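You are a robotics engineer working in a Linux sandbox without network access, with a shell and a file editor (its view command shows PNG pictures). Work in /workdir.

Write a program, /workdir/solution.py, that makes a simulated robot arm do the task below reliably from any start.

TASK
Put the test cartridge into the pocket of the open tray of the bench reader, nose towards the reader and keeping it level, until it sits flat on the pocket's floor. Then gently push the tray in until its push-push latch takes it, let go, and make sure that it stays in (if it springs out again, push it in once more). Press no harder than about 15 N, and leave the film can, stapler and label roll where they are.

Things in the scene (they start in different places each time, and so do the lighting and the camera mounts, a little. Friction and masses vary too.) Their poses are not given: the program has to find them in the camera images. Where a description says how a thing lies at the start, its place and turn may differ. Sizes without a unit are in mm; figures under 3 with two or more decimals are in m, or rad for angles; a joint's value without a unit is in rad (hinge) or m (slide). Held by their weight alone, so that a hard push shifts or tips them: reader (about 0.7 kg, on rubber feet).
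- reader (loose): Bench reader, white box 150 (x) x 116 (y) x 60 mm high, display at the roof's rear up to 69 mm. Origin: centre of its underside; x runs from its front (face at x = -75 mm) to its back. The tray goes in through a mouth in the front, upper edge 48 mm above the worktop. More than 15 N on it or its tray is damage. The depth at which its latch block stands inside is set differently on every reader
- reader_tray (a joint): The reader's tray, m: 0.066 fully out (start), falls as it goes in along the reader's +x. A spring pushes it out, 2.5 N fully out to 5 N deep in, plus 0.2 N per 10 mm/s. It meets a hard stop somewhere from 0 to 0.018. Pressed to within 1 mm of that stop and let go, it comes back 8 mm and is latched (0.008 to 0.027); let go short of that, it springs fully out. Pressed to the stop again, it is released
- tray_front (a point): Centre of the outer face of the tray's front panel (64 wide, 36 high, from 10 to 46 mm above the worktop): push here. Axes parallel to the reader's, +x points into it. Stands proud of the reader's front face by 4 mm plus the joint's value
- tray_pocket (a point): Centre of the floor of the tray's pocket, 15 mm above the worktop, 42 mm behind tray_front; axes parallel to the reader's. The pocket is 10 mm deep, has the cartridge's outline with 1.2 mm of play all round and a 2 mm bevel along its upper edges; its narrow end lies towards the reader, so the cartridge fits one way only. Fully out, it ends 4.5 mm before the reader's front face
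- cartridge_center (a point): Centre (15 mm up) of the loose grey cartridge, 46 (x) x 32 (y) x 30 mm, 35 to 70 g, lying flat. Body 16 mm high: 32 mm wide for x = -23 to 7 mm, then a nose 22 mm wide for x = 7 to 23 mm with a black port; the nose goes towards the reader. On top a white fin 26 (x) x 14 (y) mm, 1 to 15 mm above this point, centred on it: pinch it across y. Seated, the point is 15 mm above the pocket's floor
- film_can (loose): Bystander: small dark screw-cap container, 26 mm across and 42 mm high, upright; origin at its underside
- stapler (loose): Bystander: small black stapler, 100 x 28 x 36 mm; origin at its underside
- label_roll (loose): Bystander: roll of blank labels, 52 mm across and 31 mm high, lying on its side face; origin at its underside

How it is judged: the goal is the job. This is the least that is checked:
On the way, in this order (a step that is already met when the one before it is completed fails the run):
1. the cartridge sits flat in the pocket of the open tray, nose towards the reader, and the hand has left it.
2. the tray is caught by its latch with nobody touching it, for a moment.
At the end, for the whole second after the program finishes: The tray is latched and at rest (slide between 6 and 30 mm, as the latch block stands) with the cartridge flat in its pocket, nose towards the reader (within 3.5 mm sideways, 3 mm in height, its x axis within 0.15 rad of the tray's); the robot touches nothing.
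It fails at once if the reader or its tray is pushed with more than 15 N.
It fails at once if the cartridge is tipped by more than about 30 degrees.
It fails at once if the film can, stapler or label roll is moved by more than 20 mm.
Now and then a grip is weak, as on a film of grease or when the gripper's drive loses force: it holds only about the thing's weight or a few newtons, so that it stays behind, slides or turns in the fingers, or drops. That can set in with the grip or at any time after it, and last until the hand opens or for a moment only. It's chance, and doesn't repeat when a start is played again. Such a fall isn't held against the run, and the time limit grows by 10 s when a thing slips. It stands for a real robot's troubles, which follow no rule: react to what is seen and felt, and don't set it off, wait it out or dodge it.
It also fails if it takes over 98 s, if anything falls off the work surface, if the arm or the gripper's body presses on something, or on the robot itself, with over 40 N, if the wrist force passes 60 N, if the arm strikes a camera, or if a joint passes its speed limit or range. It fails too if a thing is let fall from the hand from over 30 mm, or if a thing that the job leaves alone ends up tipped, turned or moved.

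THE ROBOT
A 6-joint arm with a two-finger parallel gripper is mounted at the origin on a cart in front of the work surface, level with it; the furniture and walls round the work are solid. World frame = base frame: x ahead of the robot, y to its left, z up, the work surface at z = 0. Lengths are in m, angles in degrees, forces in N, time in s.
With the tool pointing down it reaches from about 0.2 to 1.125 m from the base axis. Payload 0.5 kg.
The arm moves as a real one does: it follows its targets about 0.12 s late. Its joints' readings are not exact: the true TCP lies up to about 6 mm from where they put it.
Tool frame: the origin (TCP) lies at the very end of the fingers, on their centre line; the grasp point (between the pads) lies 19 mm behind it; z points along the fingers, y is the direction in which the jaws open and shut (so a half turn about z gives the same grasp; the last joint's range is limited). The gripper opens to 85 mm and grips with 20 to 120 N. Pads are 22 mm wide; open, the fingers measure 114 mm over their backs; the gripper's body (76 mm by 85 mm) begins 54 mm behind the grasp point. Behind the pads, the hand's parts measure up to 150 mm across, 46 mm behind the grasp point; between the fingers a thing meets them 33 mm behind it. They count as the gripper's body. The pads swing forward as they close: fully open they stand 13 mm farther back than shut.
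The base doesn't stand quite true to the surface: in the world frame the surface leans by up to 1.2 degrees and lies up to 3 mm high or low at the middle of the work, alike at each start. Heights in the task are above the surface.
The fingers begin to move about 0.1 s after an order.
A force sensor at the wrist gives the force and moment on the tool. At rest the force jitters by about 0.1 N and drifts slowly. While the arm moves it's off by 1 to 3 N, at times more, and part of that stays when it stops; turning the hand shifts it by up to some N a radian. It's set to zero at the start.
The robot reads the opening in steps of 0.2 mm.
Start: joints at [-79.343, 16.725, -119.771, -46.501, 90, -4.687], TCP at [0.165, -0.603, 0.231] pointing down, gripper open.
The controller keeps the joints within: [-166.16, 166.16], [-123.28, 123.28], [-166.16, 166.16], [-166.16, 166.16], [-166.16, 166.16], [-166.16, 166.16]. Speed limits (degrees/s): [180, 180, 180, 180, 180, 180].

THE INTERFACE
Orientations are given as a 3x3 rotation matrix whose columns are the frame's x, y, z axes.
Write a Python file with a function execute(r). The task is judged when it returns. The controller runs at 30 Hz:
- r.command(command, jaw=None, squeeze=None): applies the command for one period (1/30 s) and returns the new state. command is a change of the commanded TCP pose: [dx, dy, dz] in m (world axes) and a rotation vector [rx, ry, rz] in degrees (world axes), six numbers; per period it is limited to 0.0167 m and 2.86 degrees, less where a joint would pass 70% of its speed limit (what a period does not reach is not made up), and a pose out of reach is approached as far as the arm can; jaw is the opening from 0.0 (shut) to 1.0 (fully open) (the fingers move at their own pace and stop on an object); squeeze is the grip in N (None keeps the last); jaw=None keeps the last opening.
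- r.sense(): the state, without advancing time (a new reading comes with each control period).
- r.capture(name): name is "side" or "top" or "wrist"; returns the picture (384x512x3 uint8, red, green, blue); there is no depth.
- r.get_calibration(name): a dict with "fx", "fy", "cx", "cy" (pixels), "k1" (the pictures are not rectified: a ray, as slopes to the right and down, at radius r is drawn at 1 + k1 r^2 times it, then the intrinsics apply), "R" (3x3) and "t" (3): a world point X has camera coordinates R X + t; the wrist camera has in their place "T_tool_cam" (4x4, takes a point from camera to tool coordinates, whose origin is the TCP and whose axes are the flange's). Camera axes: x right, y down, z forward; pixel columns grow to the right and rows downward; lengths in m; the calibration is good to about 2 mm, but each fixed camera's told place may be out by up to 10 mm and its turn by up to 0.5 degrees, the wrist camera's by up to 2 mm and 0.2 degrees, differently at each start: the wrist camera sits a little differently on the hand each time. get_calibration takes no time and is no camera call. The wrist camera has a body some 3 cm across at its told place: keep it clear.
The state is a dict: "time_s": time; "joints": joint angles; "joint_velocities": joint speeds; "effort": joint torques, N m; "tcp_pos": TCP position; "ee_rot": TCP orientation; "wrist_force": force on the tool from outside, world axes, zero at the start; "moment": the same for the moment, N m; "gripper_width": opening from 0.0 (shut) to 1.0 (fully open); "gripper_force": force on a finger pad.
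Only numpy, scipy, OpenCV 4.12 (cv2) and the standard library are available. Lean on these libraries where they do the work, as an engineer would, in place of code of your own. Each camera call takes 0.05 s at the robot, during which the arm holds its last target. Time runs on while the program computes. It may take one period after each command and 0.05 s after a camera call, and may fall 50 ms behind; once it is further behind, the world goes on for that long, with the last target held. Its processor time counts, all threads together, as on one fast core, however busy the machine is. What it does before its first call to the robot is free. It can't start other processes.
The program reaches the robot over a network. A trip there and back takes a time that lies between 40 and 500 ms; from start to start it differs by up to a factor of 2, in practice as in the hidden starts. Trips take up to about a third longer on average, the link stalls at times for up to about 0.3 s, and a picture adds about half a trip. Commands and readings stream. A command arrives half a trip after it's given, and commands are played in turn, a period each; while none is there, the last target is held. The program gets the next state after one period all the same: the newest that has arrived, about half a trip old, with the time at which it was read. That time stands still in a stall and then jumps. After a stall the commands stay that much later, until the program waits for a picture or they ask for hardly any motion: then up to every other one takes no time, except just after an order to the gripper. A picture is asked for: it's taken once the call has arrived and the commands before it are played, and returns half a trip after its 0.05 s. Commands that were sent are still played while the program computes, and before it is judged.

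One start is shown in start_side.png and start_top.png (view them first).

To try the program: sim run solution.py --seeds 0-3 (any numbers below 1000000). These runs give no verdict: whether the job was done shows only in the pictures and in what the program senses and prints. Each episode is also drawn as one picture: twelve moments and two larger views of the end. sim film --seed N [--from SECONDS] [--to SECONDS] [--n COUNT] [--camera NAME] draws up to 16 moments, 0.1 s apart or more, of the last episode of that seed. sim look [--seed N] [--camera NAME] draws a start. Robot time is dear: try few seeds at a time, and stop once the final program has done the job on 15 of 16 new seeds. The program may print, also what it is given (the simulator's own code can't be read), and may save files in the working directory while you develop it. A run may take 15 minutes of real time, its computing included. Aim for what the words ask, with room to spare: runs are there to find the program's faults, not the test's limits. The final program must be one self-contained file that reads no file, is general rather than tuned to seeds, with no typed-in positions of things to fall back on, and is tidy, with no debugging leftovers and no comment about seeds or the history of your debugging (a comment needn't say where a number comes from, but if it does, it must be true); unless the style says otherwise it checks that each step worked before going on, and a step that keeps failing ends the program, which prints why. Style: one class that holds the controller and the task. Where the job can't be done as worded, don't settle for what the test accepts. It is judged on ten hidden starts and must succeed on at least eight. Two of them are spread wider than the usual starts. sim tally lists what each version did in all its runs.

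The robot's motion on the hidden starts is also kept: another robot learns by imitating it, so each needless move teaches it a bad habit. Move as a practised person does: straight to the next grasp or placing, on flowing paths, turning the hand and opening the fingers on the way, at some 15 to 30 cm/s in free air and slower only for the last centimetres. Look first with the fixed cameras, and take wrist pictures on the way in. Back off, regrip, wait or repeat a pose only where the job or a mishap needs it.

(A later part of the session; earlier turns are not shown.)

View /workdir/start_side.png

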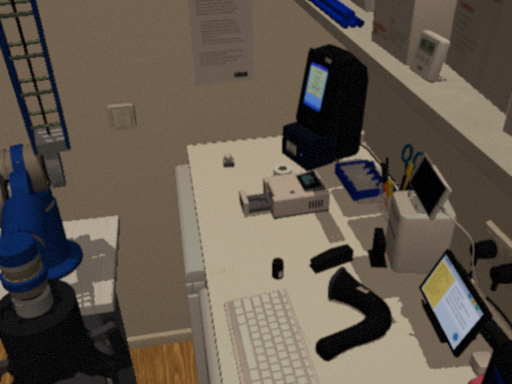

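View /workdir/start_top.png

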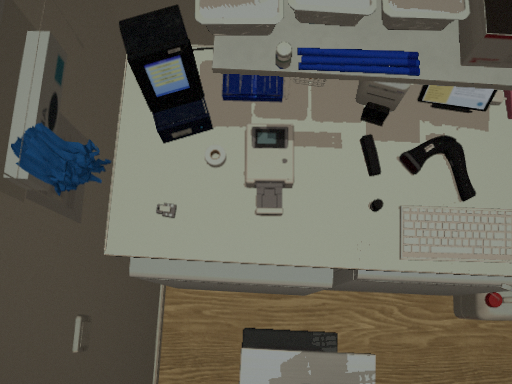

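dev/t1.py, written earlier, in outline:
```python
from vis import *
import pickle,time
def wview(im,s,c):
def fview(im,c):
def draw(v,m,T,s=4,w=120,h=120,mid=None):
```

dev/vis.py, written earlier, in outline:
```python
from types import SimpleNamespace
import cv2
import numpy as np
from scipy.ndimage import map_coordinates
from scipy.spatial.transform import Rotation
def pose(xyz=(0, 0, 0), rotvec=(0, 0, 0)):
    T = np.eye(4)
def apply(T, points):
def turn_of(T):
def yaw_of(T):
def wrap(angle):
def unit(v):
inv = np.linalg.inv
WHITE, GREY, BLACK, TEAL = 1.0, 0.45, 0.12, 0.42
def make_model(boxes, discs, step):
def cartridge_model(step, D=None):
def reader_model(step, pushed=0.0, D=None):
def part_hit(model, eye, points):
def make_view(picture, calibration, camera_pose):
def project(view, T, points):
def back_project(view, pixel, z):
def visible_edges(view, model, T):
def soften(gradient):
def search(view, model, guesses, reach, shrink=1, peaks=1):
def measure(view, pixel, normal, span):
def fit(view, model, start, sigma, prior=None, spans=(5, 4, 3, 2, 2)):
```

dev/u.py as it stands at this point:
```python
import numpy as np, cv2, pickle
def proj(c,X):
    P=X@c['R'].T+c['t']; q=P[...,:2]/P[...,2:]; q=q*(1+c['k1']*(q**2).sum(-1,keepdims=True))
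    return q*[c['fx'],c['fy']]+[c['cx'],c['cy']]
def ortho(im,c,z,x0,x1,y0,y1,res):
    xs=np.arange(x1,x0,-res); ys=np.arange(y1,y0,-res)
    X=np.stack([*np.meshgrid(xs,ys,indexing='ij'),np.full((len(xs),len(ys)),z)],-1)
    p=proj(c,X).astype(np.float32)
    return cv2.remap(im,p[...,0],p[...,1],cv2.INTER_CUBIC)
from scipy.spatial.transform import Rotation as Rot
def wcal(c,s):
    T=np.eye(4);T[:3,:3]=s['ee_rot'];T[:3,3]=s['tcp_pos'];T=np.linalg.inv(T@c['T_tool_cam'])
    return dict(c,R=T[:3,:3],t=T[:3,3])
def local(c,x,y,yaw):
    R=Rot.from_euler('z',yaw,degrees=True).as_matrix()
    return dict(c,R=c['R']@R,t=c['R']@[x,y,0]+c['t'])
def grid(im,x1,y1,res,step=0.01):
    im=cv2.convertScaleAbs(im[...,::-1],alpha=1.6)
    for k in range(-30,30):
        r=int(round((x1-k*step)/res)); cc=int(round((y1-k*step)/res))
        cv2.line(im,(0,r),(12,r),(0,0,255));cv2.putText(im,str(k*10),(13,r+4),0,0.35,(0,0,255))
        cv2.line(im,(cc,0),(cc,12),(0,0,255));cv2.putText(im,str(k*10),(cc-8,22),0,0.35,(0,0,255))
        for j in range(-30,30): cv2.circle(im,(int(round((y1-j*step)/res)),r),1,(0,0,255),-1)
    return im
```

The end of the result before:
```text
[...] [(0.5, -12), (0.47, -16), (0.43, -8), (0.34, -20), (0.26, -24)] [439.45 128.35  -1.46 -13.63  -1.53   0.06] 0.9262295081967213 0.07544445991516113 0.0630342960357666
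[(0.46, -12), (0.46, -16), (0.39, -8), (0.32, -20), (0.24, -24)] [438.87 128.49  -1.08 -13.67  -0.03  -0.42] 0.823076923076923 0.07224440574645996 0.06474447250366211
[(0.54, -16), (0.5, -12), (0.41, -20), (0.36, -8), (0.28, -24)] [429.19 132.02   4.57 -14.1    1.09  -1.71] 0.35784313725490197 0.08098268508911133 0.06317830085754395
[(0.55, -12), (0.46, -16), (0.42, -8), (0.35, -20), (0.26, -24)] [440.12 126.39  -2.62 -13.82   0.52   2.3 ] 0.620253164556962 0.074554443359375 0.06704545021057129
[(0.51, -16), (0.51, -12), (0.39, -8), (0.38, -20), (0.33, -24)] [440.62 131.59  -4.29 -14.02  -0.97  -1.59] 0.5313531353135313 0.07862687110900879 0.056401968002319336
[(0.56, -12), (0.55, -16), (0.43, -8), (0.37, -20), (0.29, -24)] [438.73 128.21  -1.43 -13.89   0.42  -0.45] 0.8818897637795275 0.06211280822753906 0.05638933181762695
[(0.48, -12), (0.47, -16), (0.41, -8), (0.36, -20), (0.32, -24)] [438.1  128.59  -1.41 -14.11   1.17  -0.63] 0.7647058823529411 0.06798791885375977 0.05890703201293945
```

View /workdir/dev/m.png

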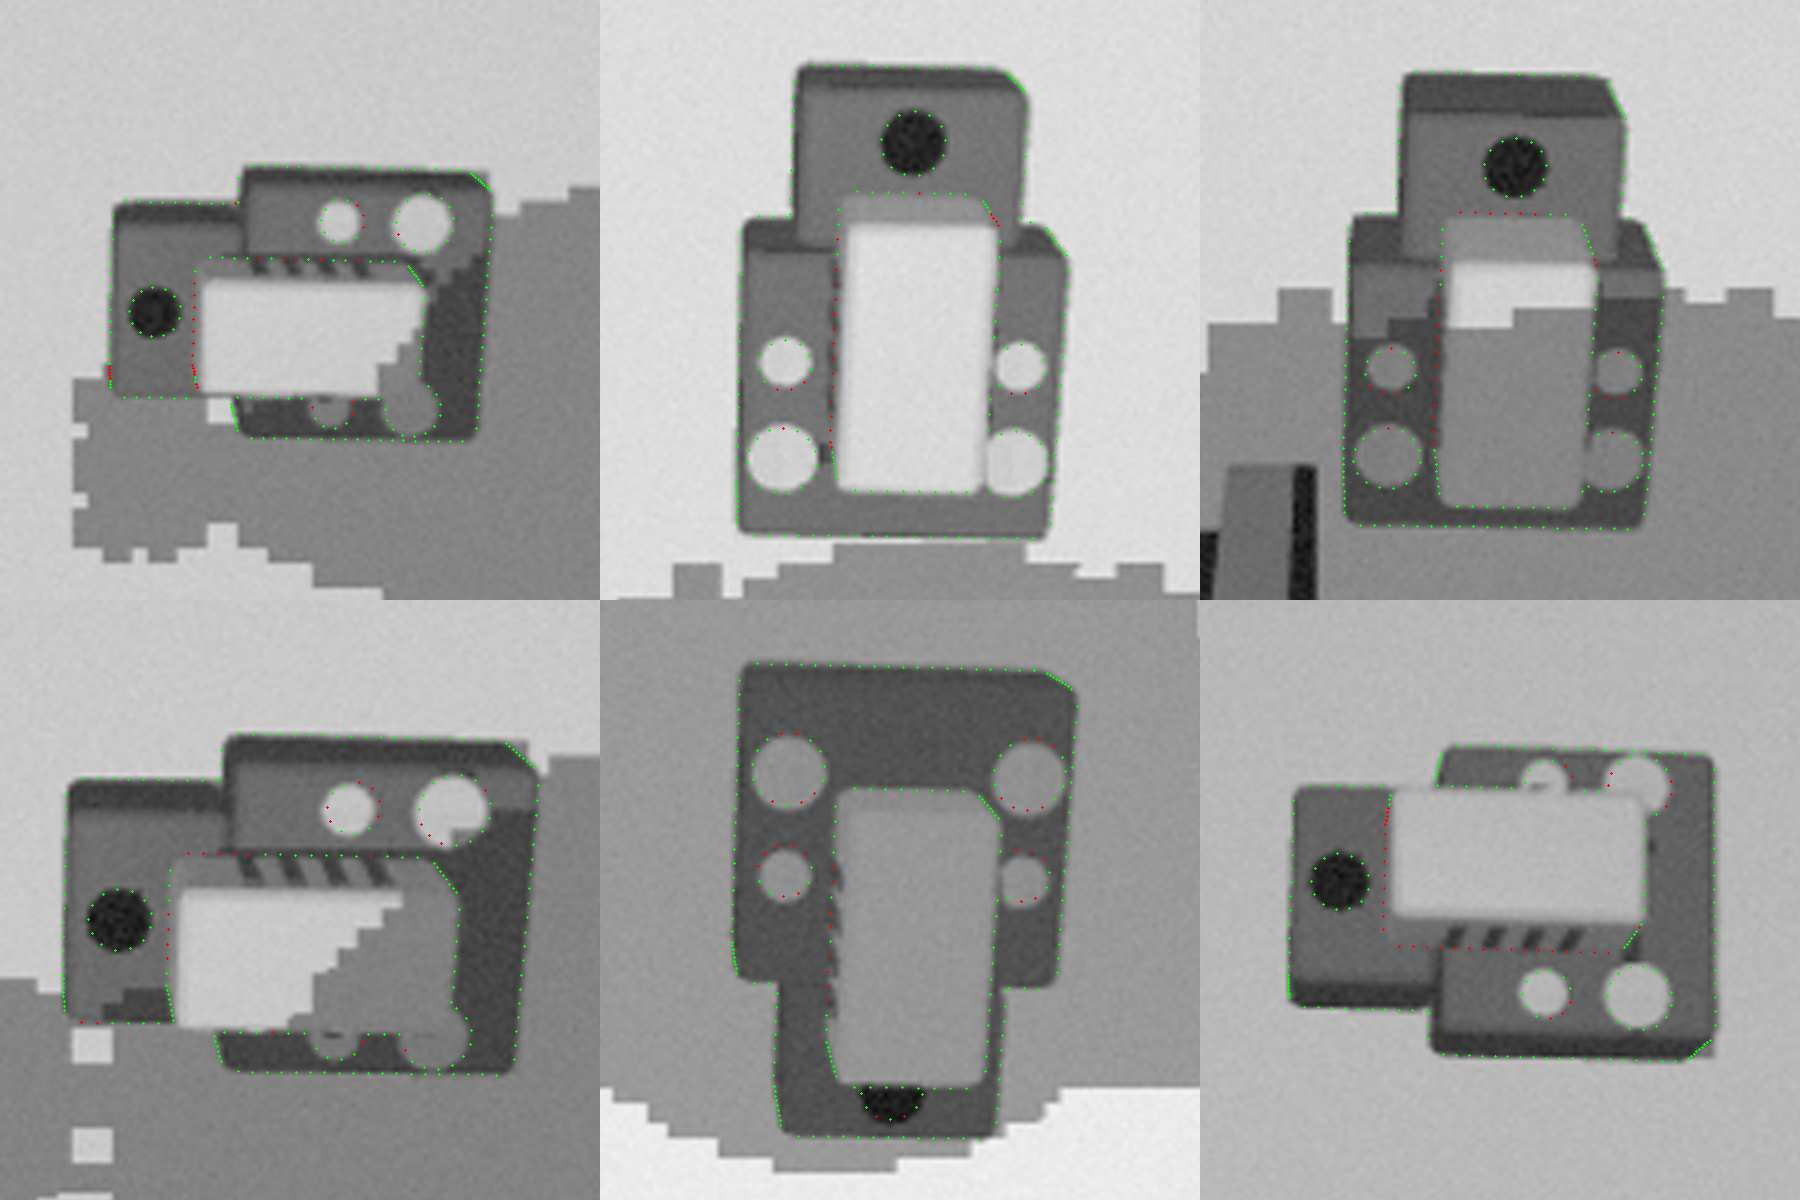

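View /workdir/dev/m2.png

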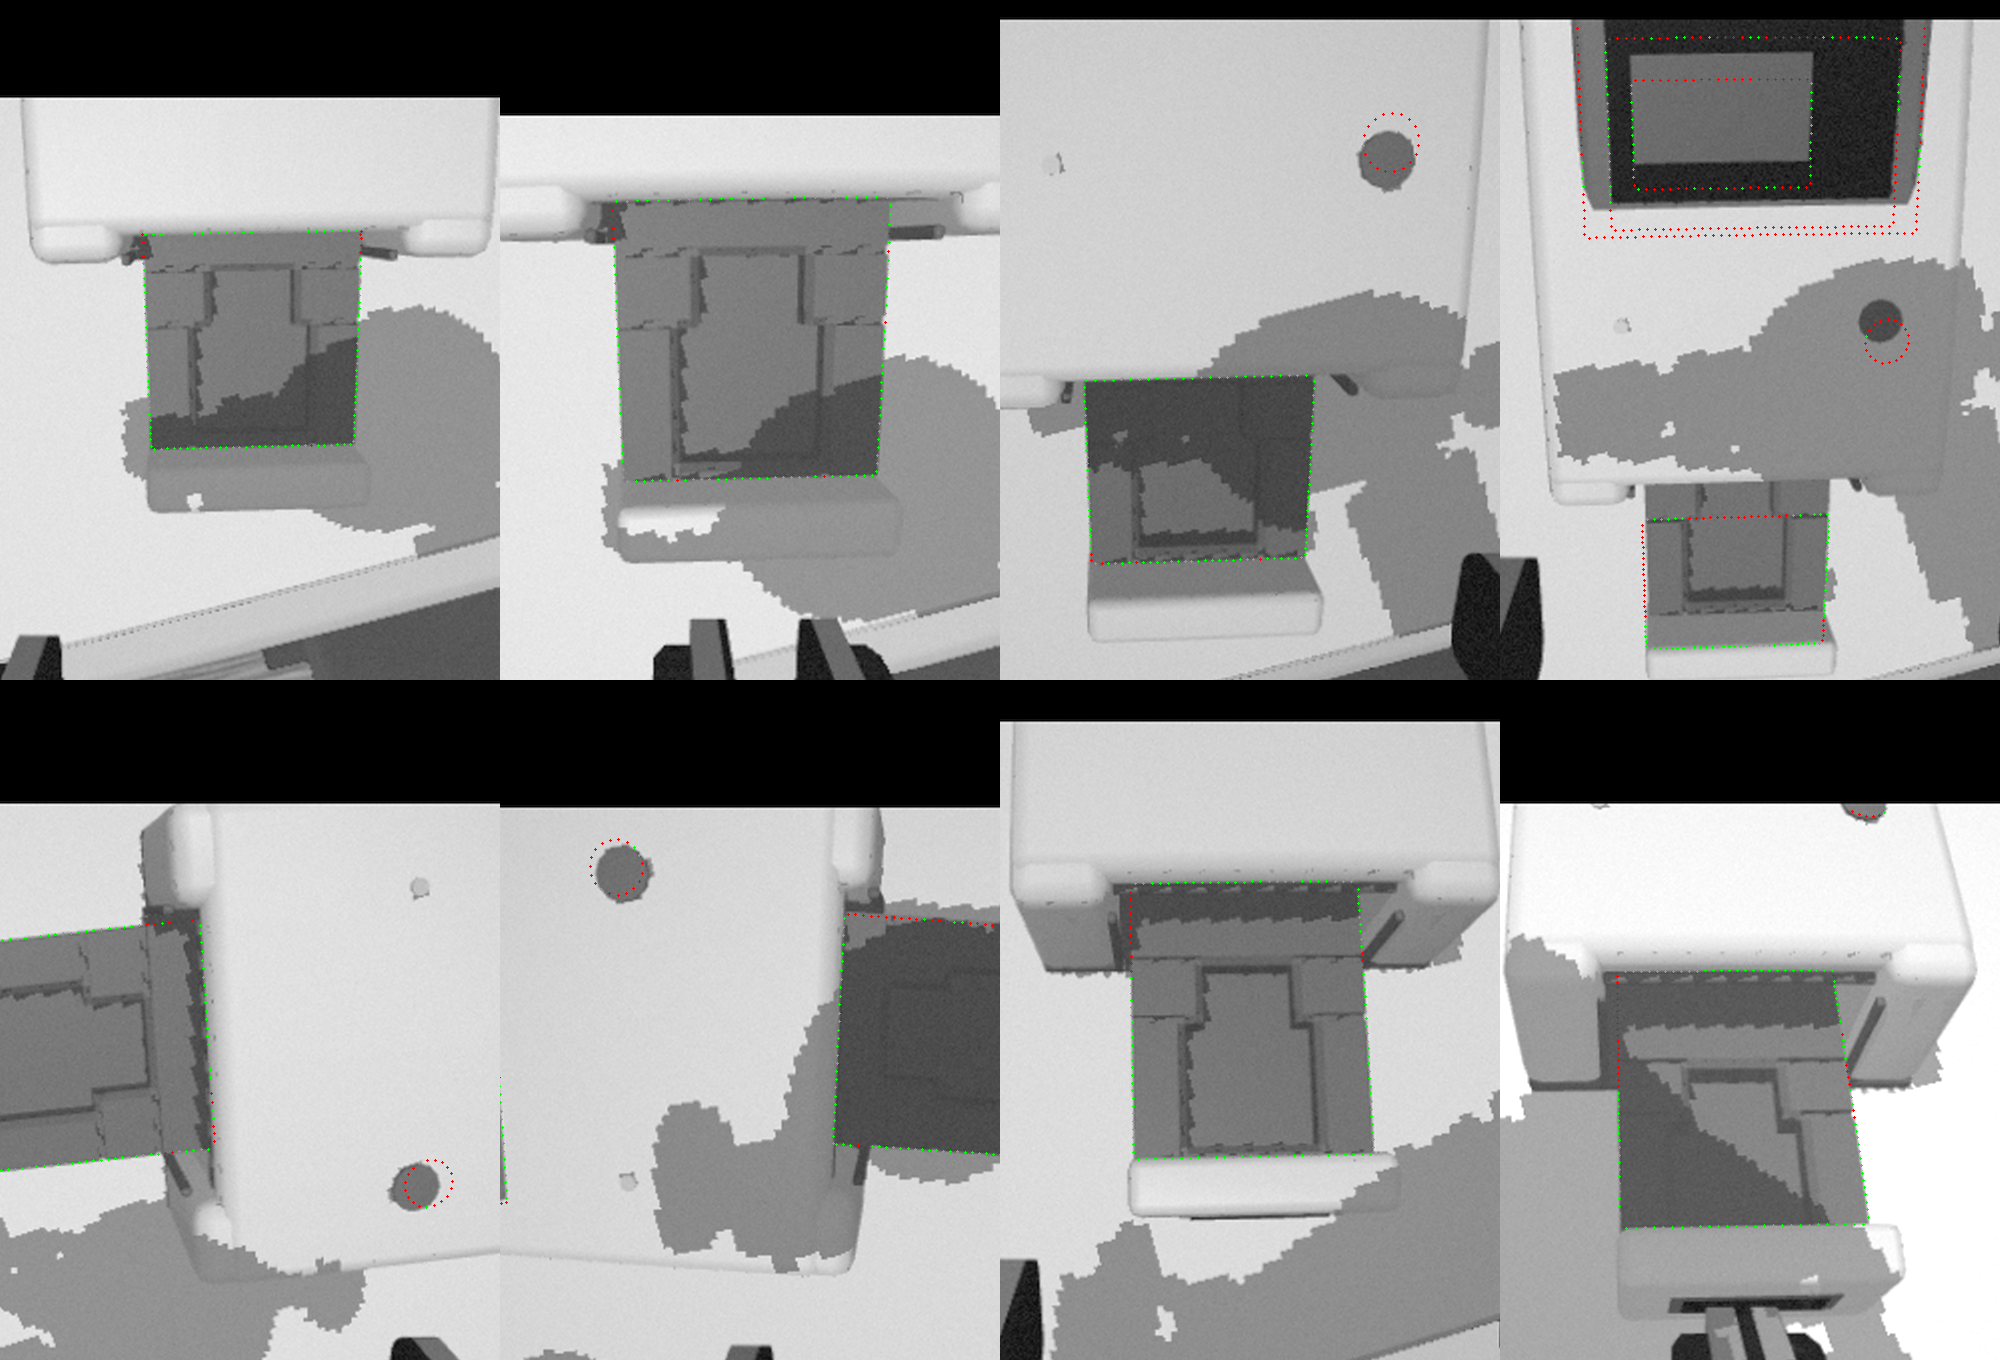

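```bash
cd /workdir/dev; cat > ba.py <<'E'
from t1 import *
import vis
from scipy.optimize import least_squares
np.set_printoptions(suppress=True,linewidth=150,precision=2)
o,c,l=pickle.load(open('survey0.pkl','rb')); fits=pickle.load(open('fits.pkl','rb'))
CD=dict(vis.CD,x1=-4.2,x2=-14.2); RD=dict(vis.RD,bx=83.,by=-36.,dx=114.)
ck=['r','px','pr','x1','r1','x2','r2','dy']; rk=['w','j','lip','lipz','bx','by','dx']
import types
def rmodel(D):
    boxes = [((D['j'], 28), (-D['w'], D['w']), (10, 25), GREY, 0),((28,60), (-D['w'], D['w']), (10, 25), GREY, 0),
             ((-42, D['j']), (-32, 32), (10, 46), WHITE, D['rp']),
             ((D['lip'], 178), (-58, 58), (D['lipz'], 60), WHITE, 2),
             ((D['dx'], 170), (-38,38), (60, 60.5), GREY, 0)]
    return boxes,[((D['bx'], D['by'], 60.), 6, GREY)]
def mk(boxes,discs,ref):
    return make_model(boxes,discs,ref)
def unpack(x):
    cd=dict(CD,**{k:CD[k]+x[18+i] for i,k in enumerate(ck)}); rd=dict(RD,**{k:RD[k]+x[26+i] for i,k in enumerate(rk)})
    return cartridge_model(1.73,cd),make_model(*rmodel(rd),2.57),cd,rd
def view(i,x):
    v=V[i]; w=types.SimpleNamespace(**v.__dict__); d=x[36+6*i:42+6*i]
    w.pose=v.pose@pose(x[:3]+d[:3],x[3:6]+d[3:]); w.from_world=inv(w.pose); w.focal=v.focal*(1+x[33]/100); w.centre=v.centre+x[34:36]; return w
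def obj(i,x): return fits[2]@pose(x[6:9],x[9:12]) if i<6 else pose((439.5,128.5,-1),(0,0,-13.8))@pose(x[12:15],x[15:18])
V=[wview(*a,c) for a in o]
x=np.zeros(36+6*14); sig=np.r_[[1.5]*3,[.2]*3,[10]*12,[2]*15,.3,1,1,np.tile([.3]*3+[.05]*3,14)]
def pts(m,w,T,keep):
    eye=apply(inv(T),w.pose[:3,3]); out=unit(np.cross(m.along[keep],m.point[keep]-eye)); out*=np.sign((out*(m.n1+m.n2)[keep]).sum(1,keepdims=True))
    return project(w,T,m.point[keep]+m.rounding[keep]*out)
for span in (8,8,6,4,3,2,2):
    ms=unpack(x); data=[]
    for i in range(14):
        w=view(i,x); m=ms[i>=6]; p,px,n,_,keep=visible_edges(w,m,obj(i,x)); off,val=measure(w,px,n,span)
        if i>=6: val&=(m.part[keep]!=1)&~((m.part[keep]==4)&(np.abs(m.along[keep,0])>.5))
        else: val&=m.part[keep]!=2
        data.append((keep[val],(px+off[:,None]*n)[val],n[val]))
    def res(x):
        ms=unpack(x); r=[]
        for i,(keep,t,n) in enumerate(data):
            m=ms[i>=6]
            if len(m.point)!=N[i>=6]: raise Exception
            r.append(((pts(m,view(i,x),obj(i,x),keep)-t)*n).sum(1))
        return np.concatenate(r)
    N=[len(m.point) for m in ms[:2]]
    r0=res(x); J=np.stack([(res(x+1e-4*e)-r0)/1e-4 for e in np.eye(len(x))],1); s=np.zeros(len(x))
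    for _ in range(8):
        e=r0+J@s; w=1/(1+(e/(.25*span))**2)**1.5/.4**2
        H=J.T@(w[:,None]*J)+np.diag(sig**-2.); s=np.linalg.solve(H,-J.T@(w*r0)-x/sig**2)
    x+=s; print(span,np.median(abs(e)))
sd=np.sqrt(np.diag(inv(H)))
print('mount',x[:6],'intr',x[33:36],sd[33:36]); print(show(obj(0,x)),show(obj(7,x)))
_,_,cd,rd=unpack(x); print({k:round(float(v),2) for k,v in cd.items()},sd[18:26]);print({k:round(float(v),2) for k,v in rd.items()},sd[26:33]); print(x[36:].reshape(-1,6))
pickle.dump([(view(i,x),obj(i,x)) for i in range(14)],open('ba.pkl','wb'))
from u import grid
def orth(i,z,x0,x1,wd,res):
    w=view(i,x); xs=np.arange(x1,x0,-res); ys=np.arange(wd,-wd,-res)
    X=np.stack([*np.meshgrid(xs,ys,indexing='ij'),np.full((len(xs),len(ys)),z)],-1); p=project(w,obj(i,x),X).astype(np.float32)
    return grid(cv2.remap(o[i][0],p[...,0],p[...,1],cv2.INTER_CUBIC),x1/1e3,wd/1e3,res/1e3)
cv2.imwrite('m.png',np.vstack([np.hstack([orth(i,23,-40,40,35,.1) for i in (7,12,10)]),np.hstack([orth(9,63,100,180,70,.2),orth(7,46,-60,20,70,.2),orth(12,46,-60,20,70,.2)])]))
E
python3 ba.py
```

View /workdir/dev/m.png

```text
8 0.22887964877423533
8 0.1663814025672572
6 0.1551939466264626
4 0.14537193212348987
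3 0.14179620410857843
2 0.13466325803428336
2 0.1313243751408921
mount [-1.52 -0.99 -0.42  0.12  0.14  0.23] intr [ 0.17 -0.65  0.09] [0.23 0.65 0.71]
[524.98 -91.29  -4.07  88.4    0.11  -0.97] [449.13 126.8   -1.09 -14.01  -0.44  -0.88]
{'r': 1.49, 'rf': 1.0, 'px': 17.78, 'pr': 3.13, 'x1': -4.09, 'r1': 2.5, 'x2': -14.12, 'r2': 3.51, 'dy': 11.51} [0.1  0.06 0.03 0.05 0.02 0.04 0.02 0.03]
{'w': 31.22, 'j': -37.47, 'lip': 26.63, 'lipz': 50.42, 'bx': 74.93, 'by': -35.4, 'dx': 105.59, 'dw': 43.0, 'mw': 35.0, 'rp': 1.5} [0.07 0.15 0.07 0.19 0.14 0.1  0.18]
[[-0.08  0.15  0.01 -0.02 -0.01 -0.  ]
 [ 0.16  0.06 -0.24 -0.    0.01  0.02]
 [-0.22 -0.2   0.5   0.03 -0.02 -0.01]
 [-0.03 -0.03  0.01 -0.01  0.   -0.01]
 [ 0.01 -0.04 -0.3  -0.   -0.    0.02]
 [ 0.03 -0.2   0.02  0.03  0.01 -0.02]
 [ 0.26  0.26 -0.02 -0.04  0.03 -0.  ]
 [ 0.01 -0.11 -0.42  0.02 -0.01  0.02]
 [ 0.01 -0.04  0.02  0.03  0.   -0.  ]
 [-0.14  0.    0.02  0.02 -0.02  0.  ]
 [ 0.08  0.09 -0.24 -0.02  0.01 -0.02]
 [ 0.14 -0.07 -0.21 -0.    0.04  0.03]
 [-0.17  0.05  0.8  -0.03 -0.02 -0.01]
 [-0.13  0.05  0.03  0.01 -0.02 -0.01]]
```

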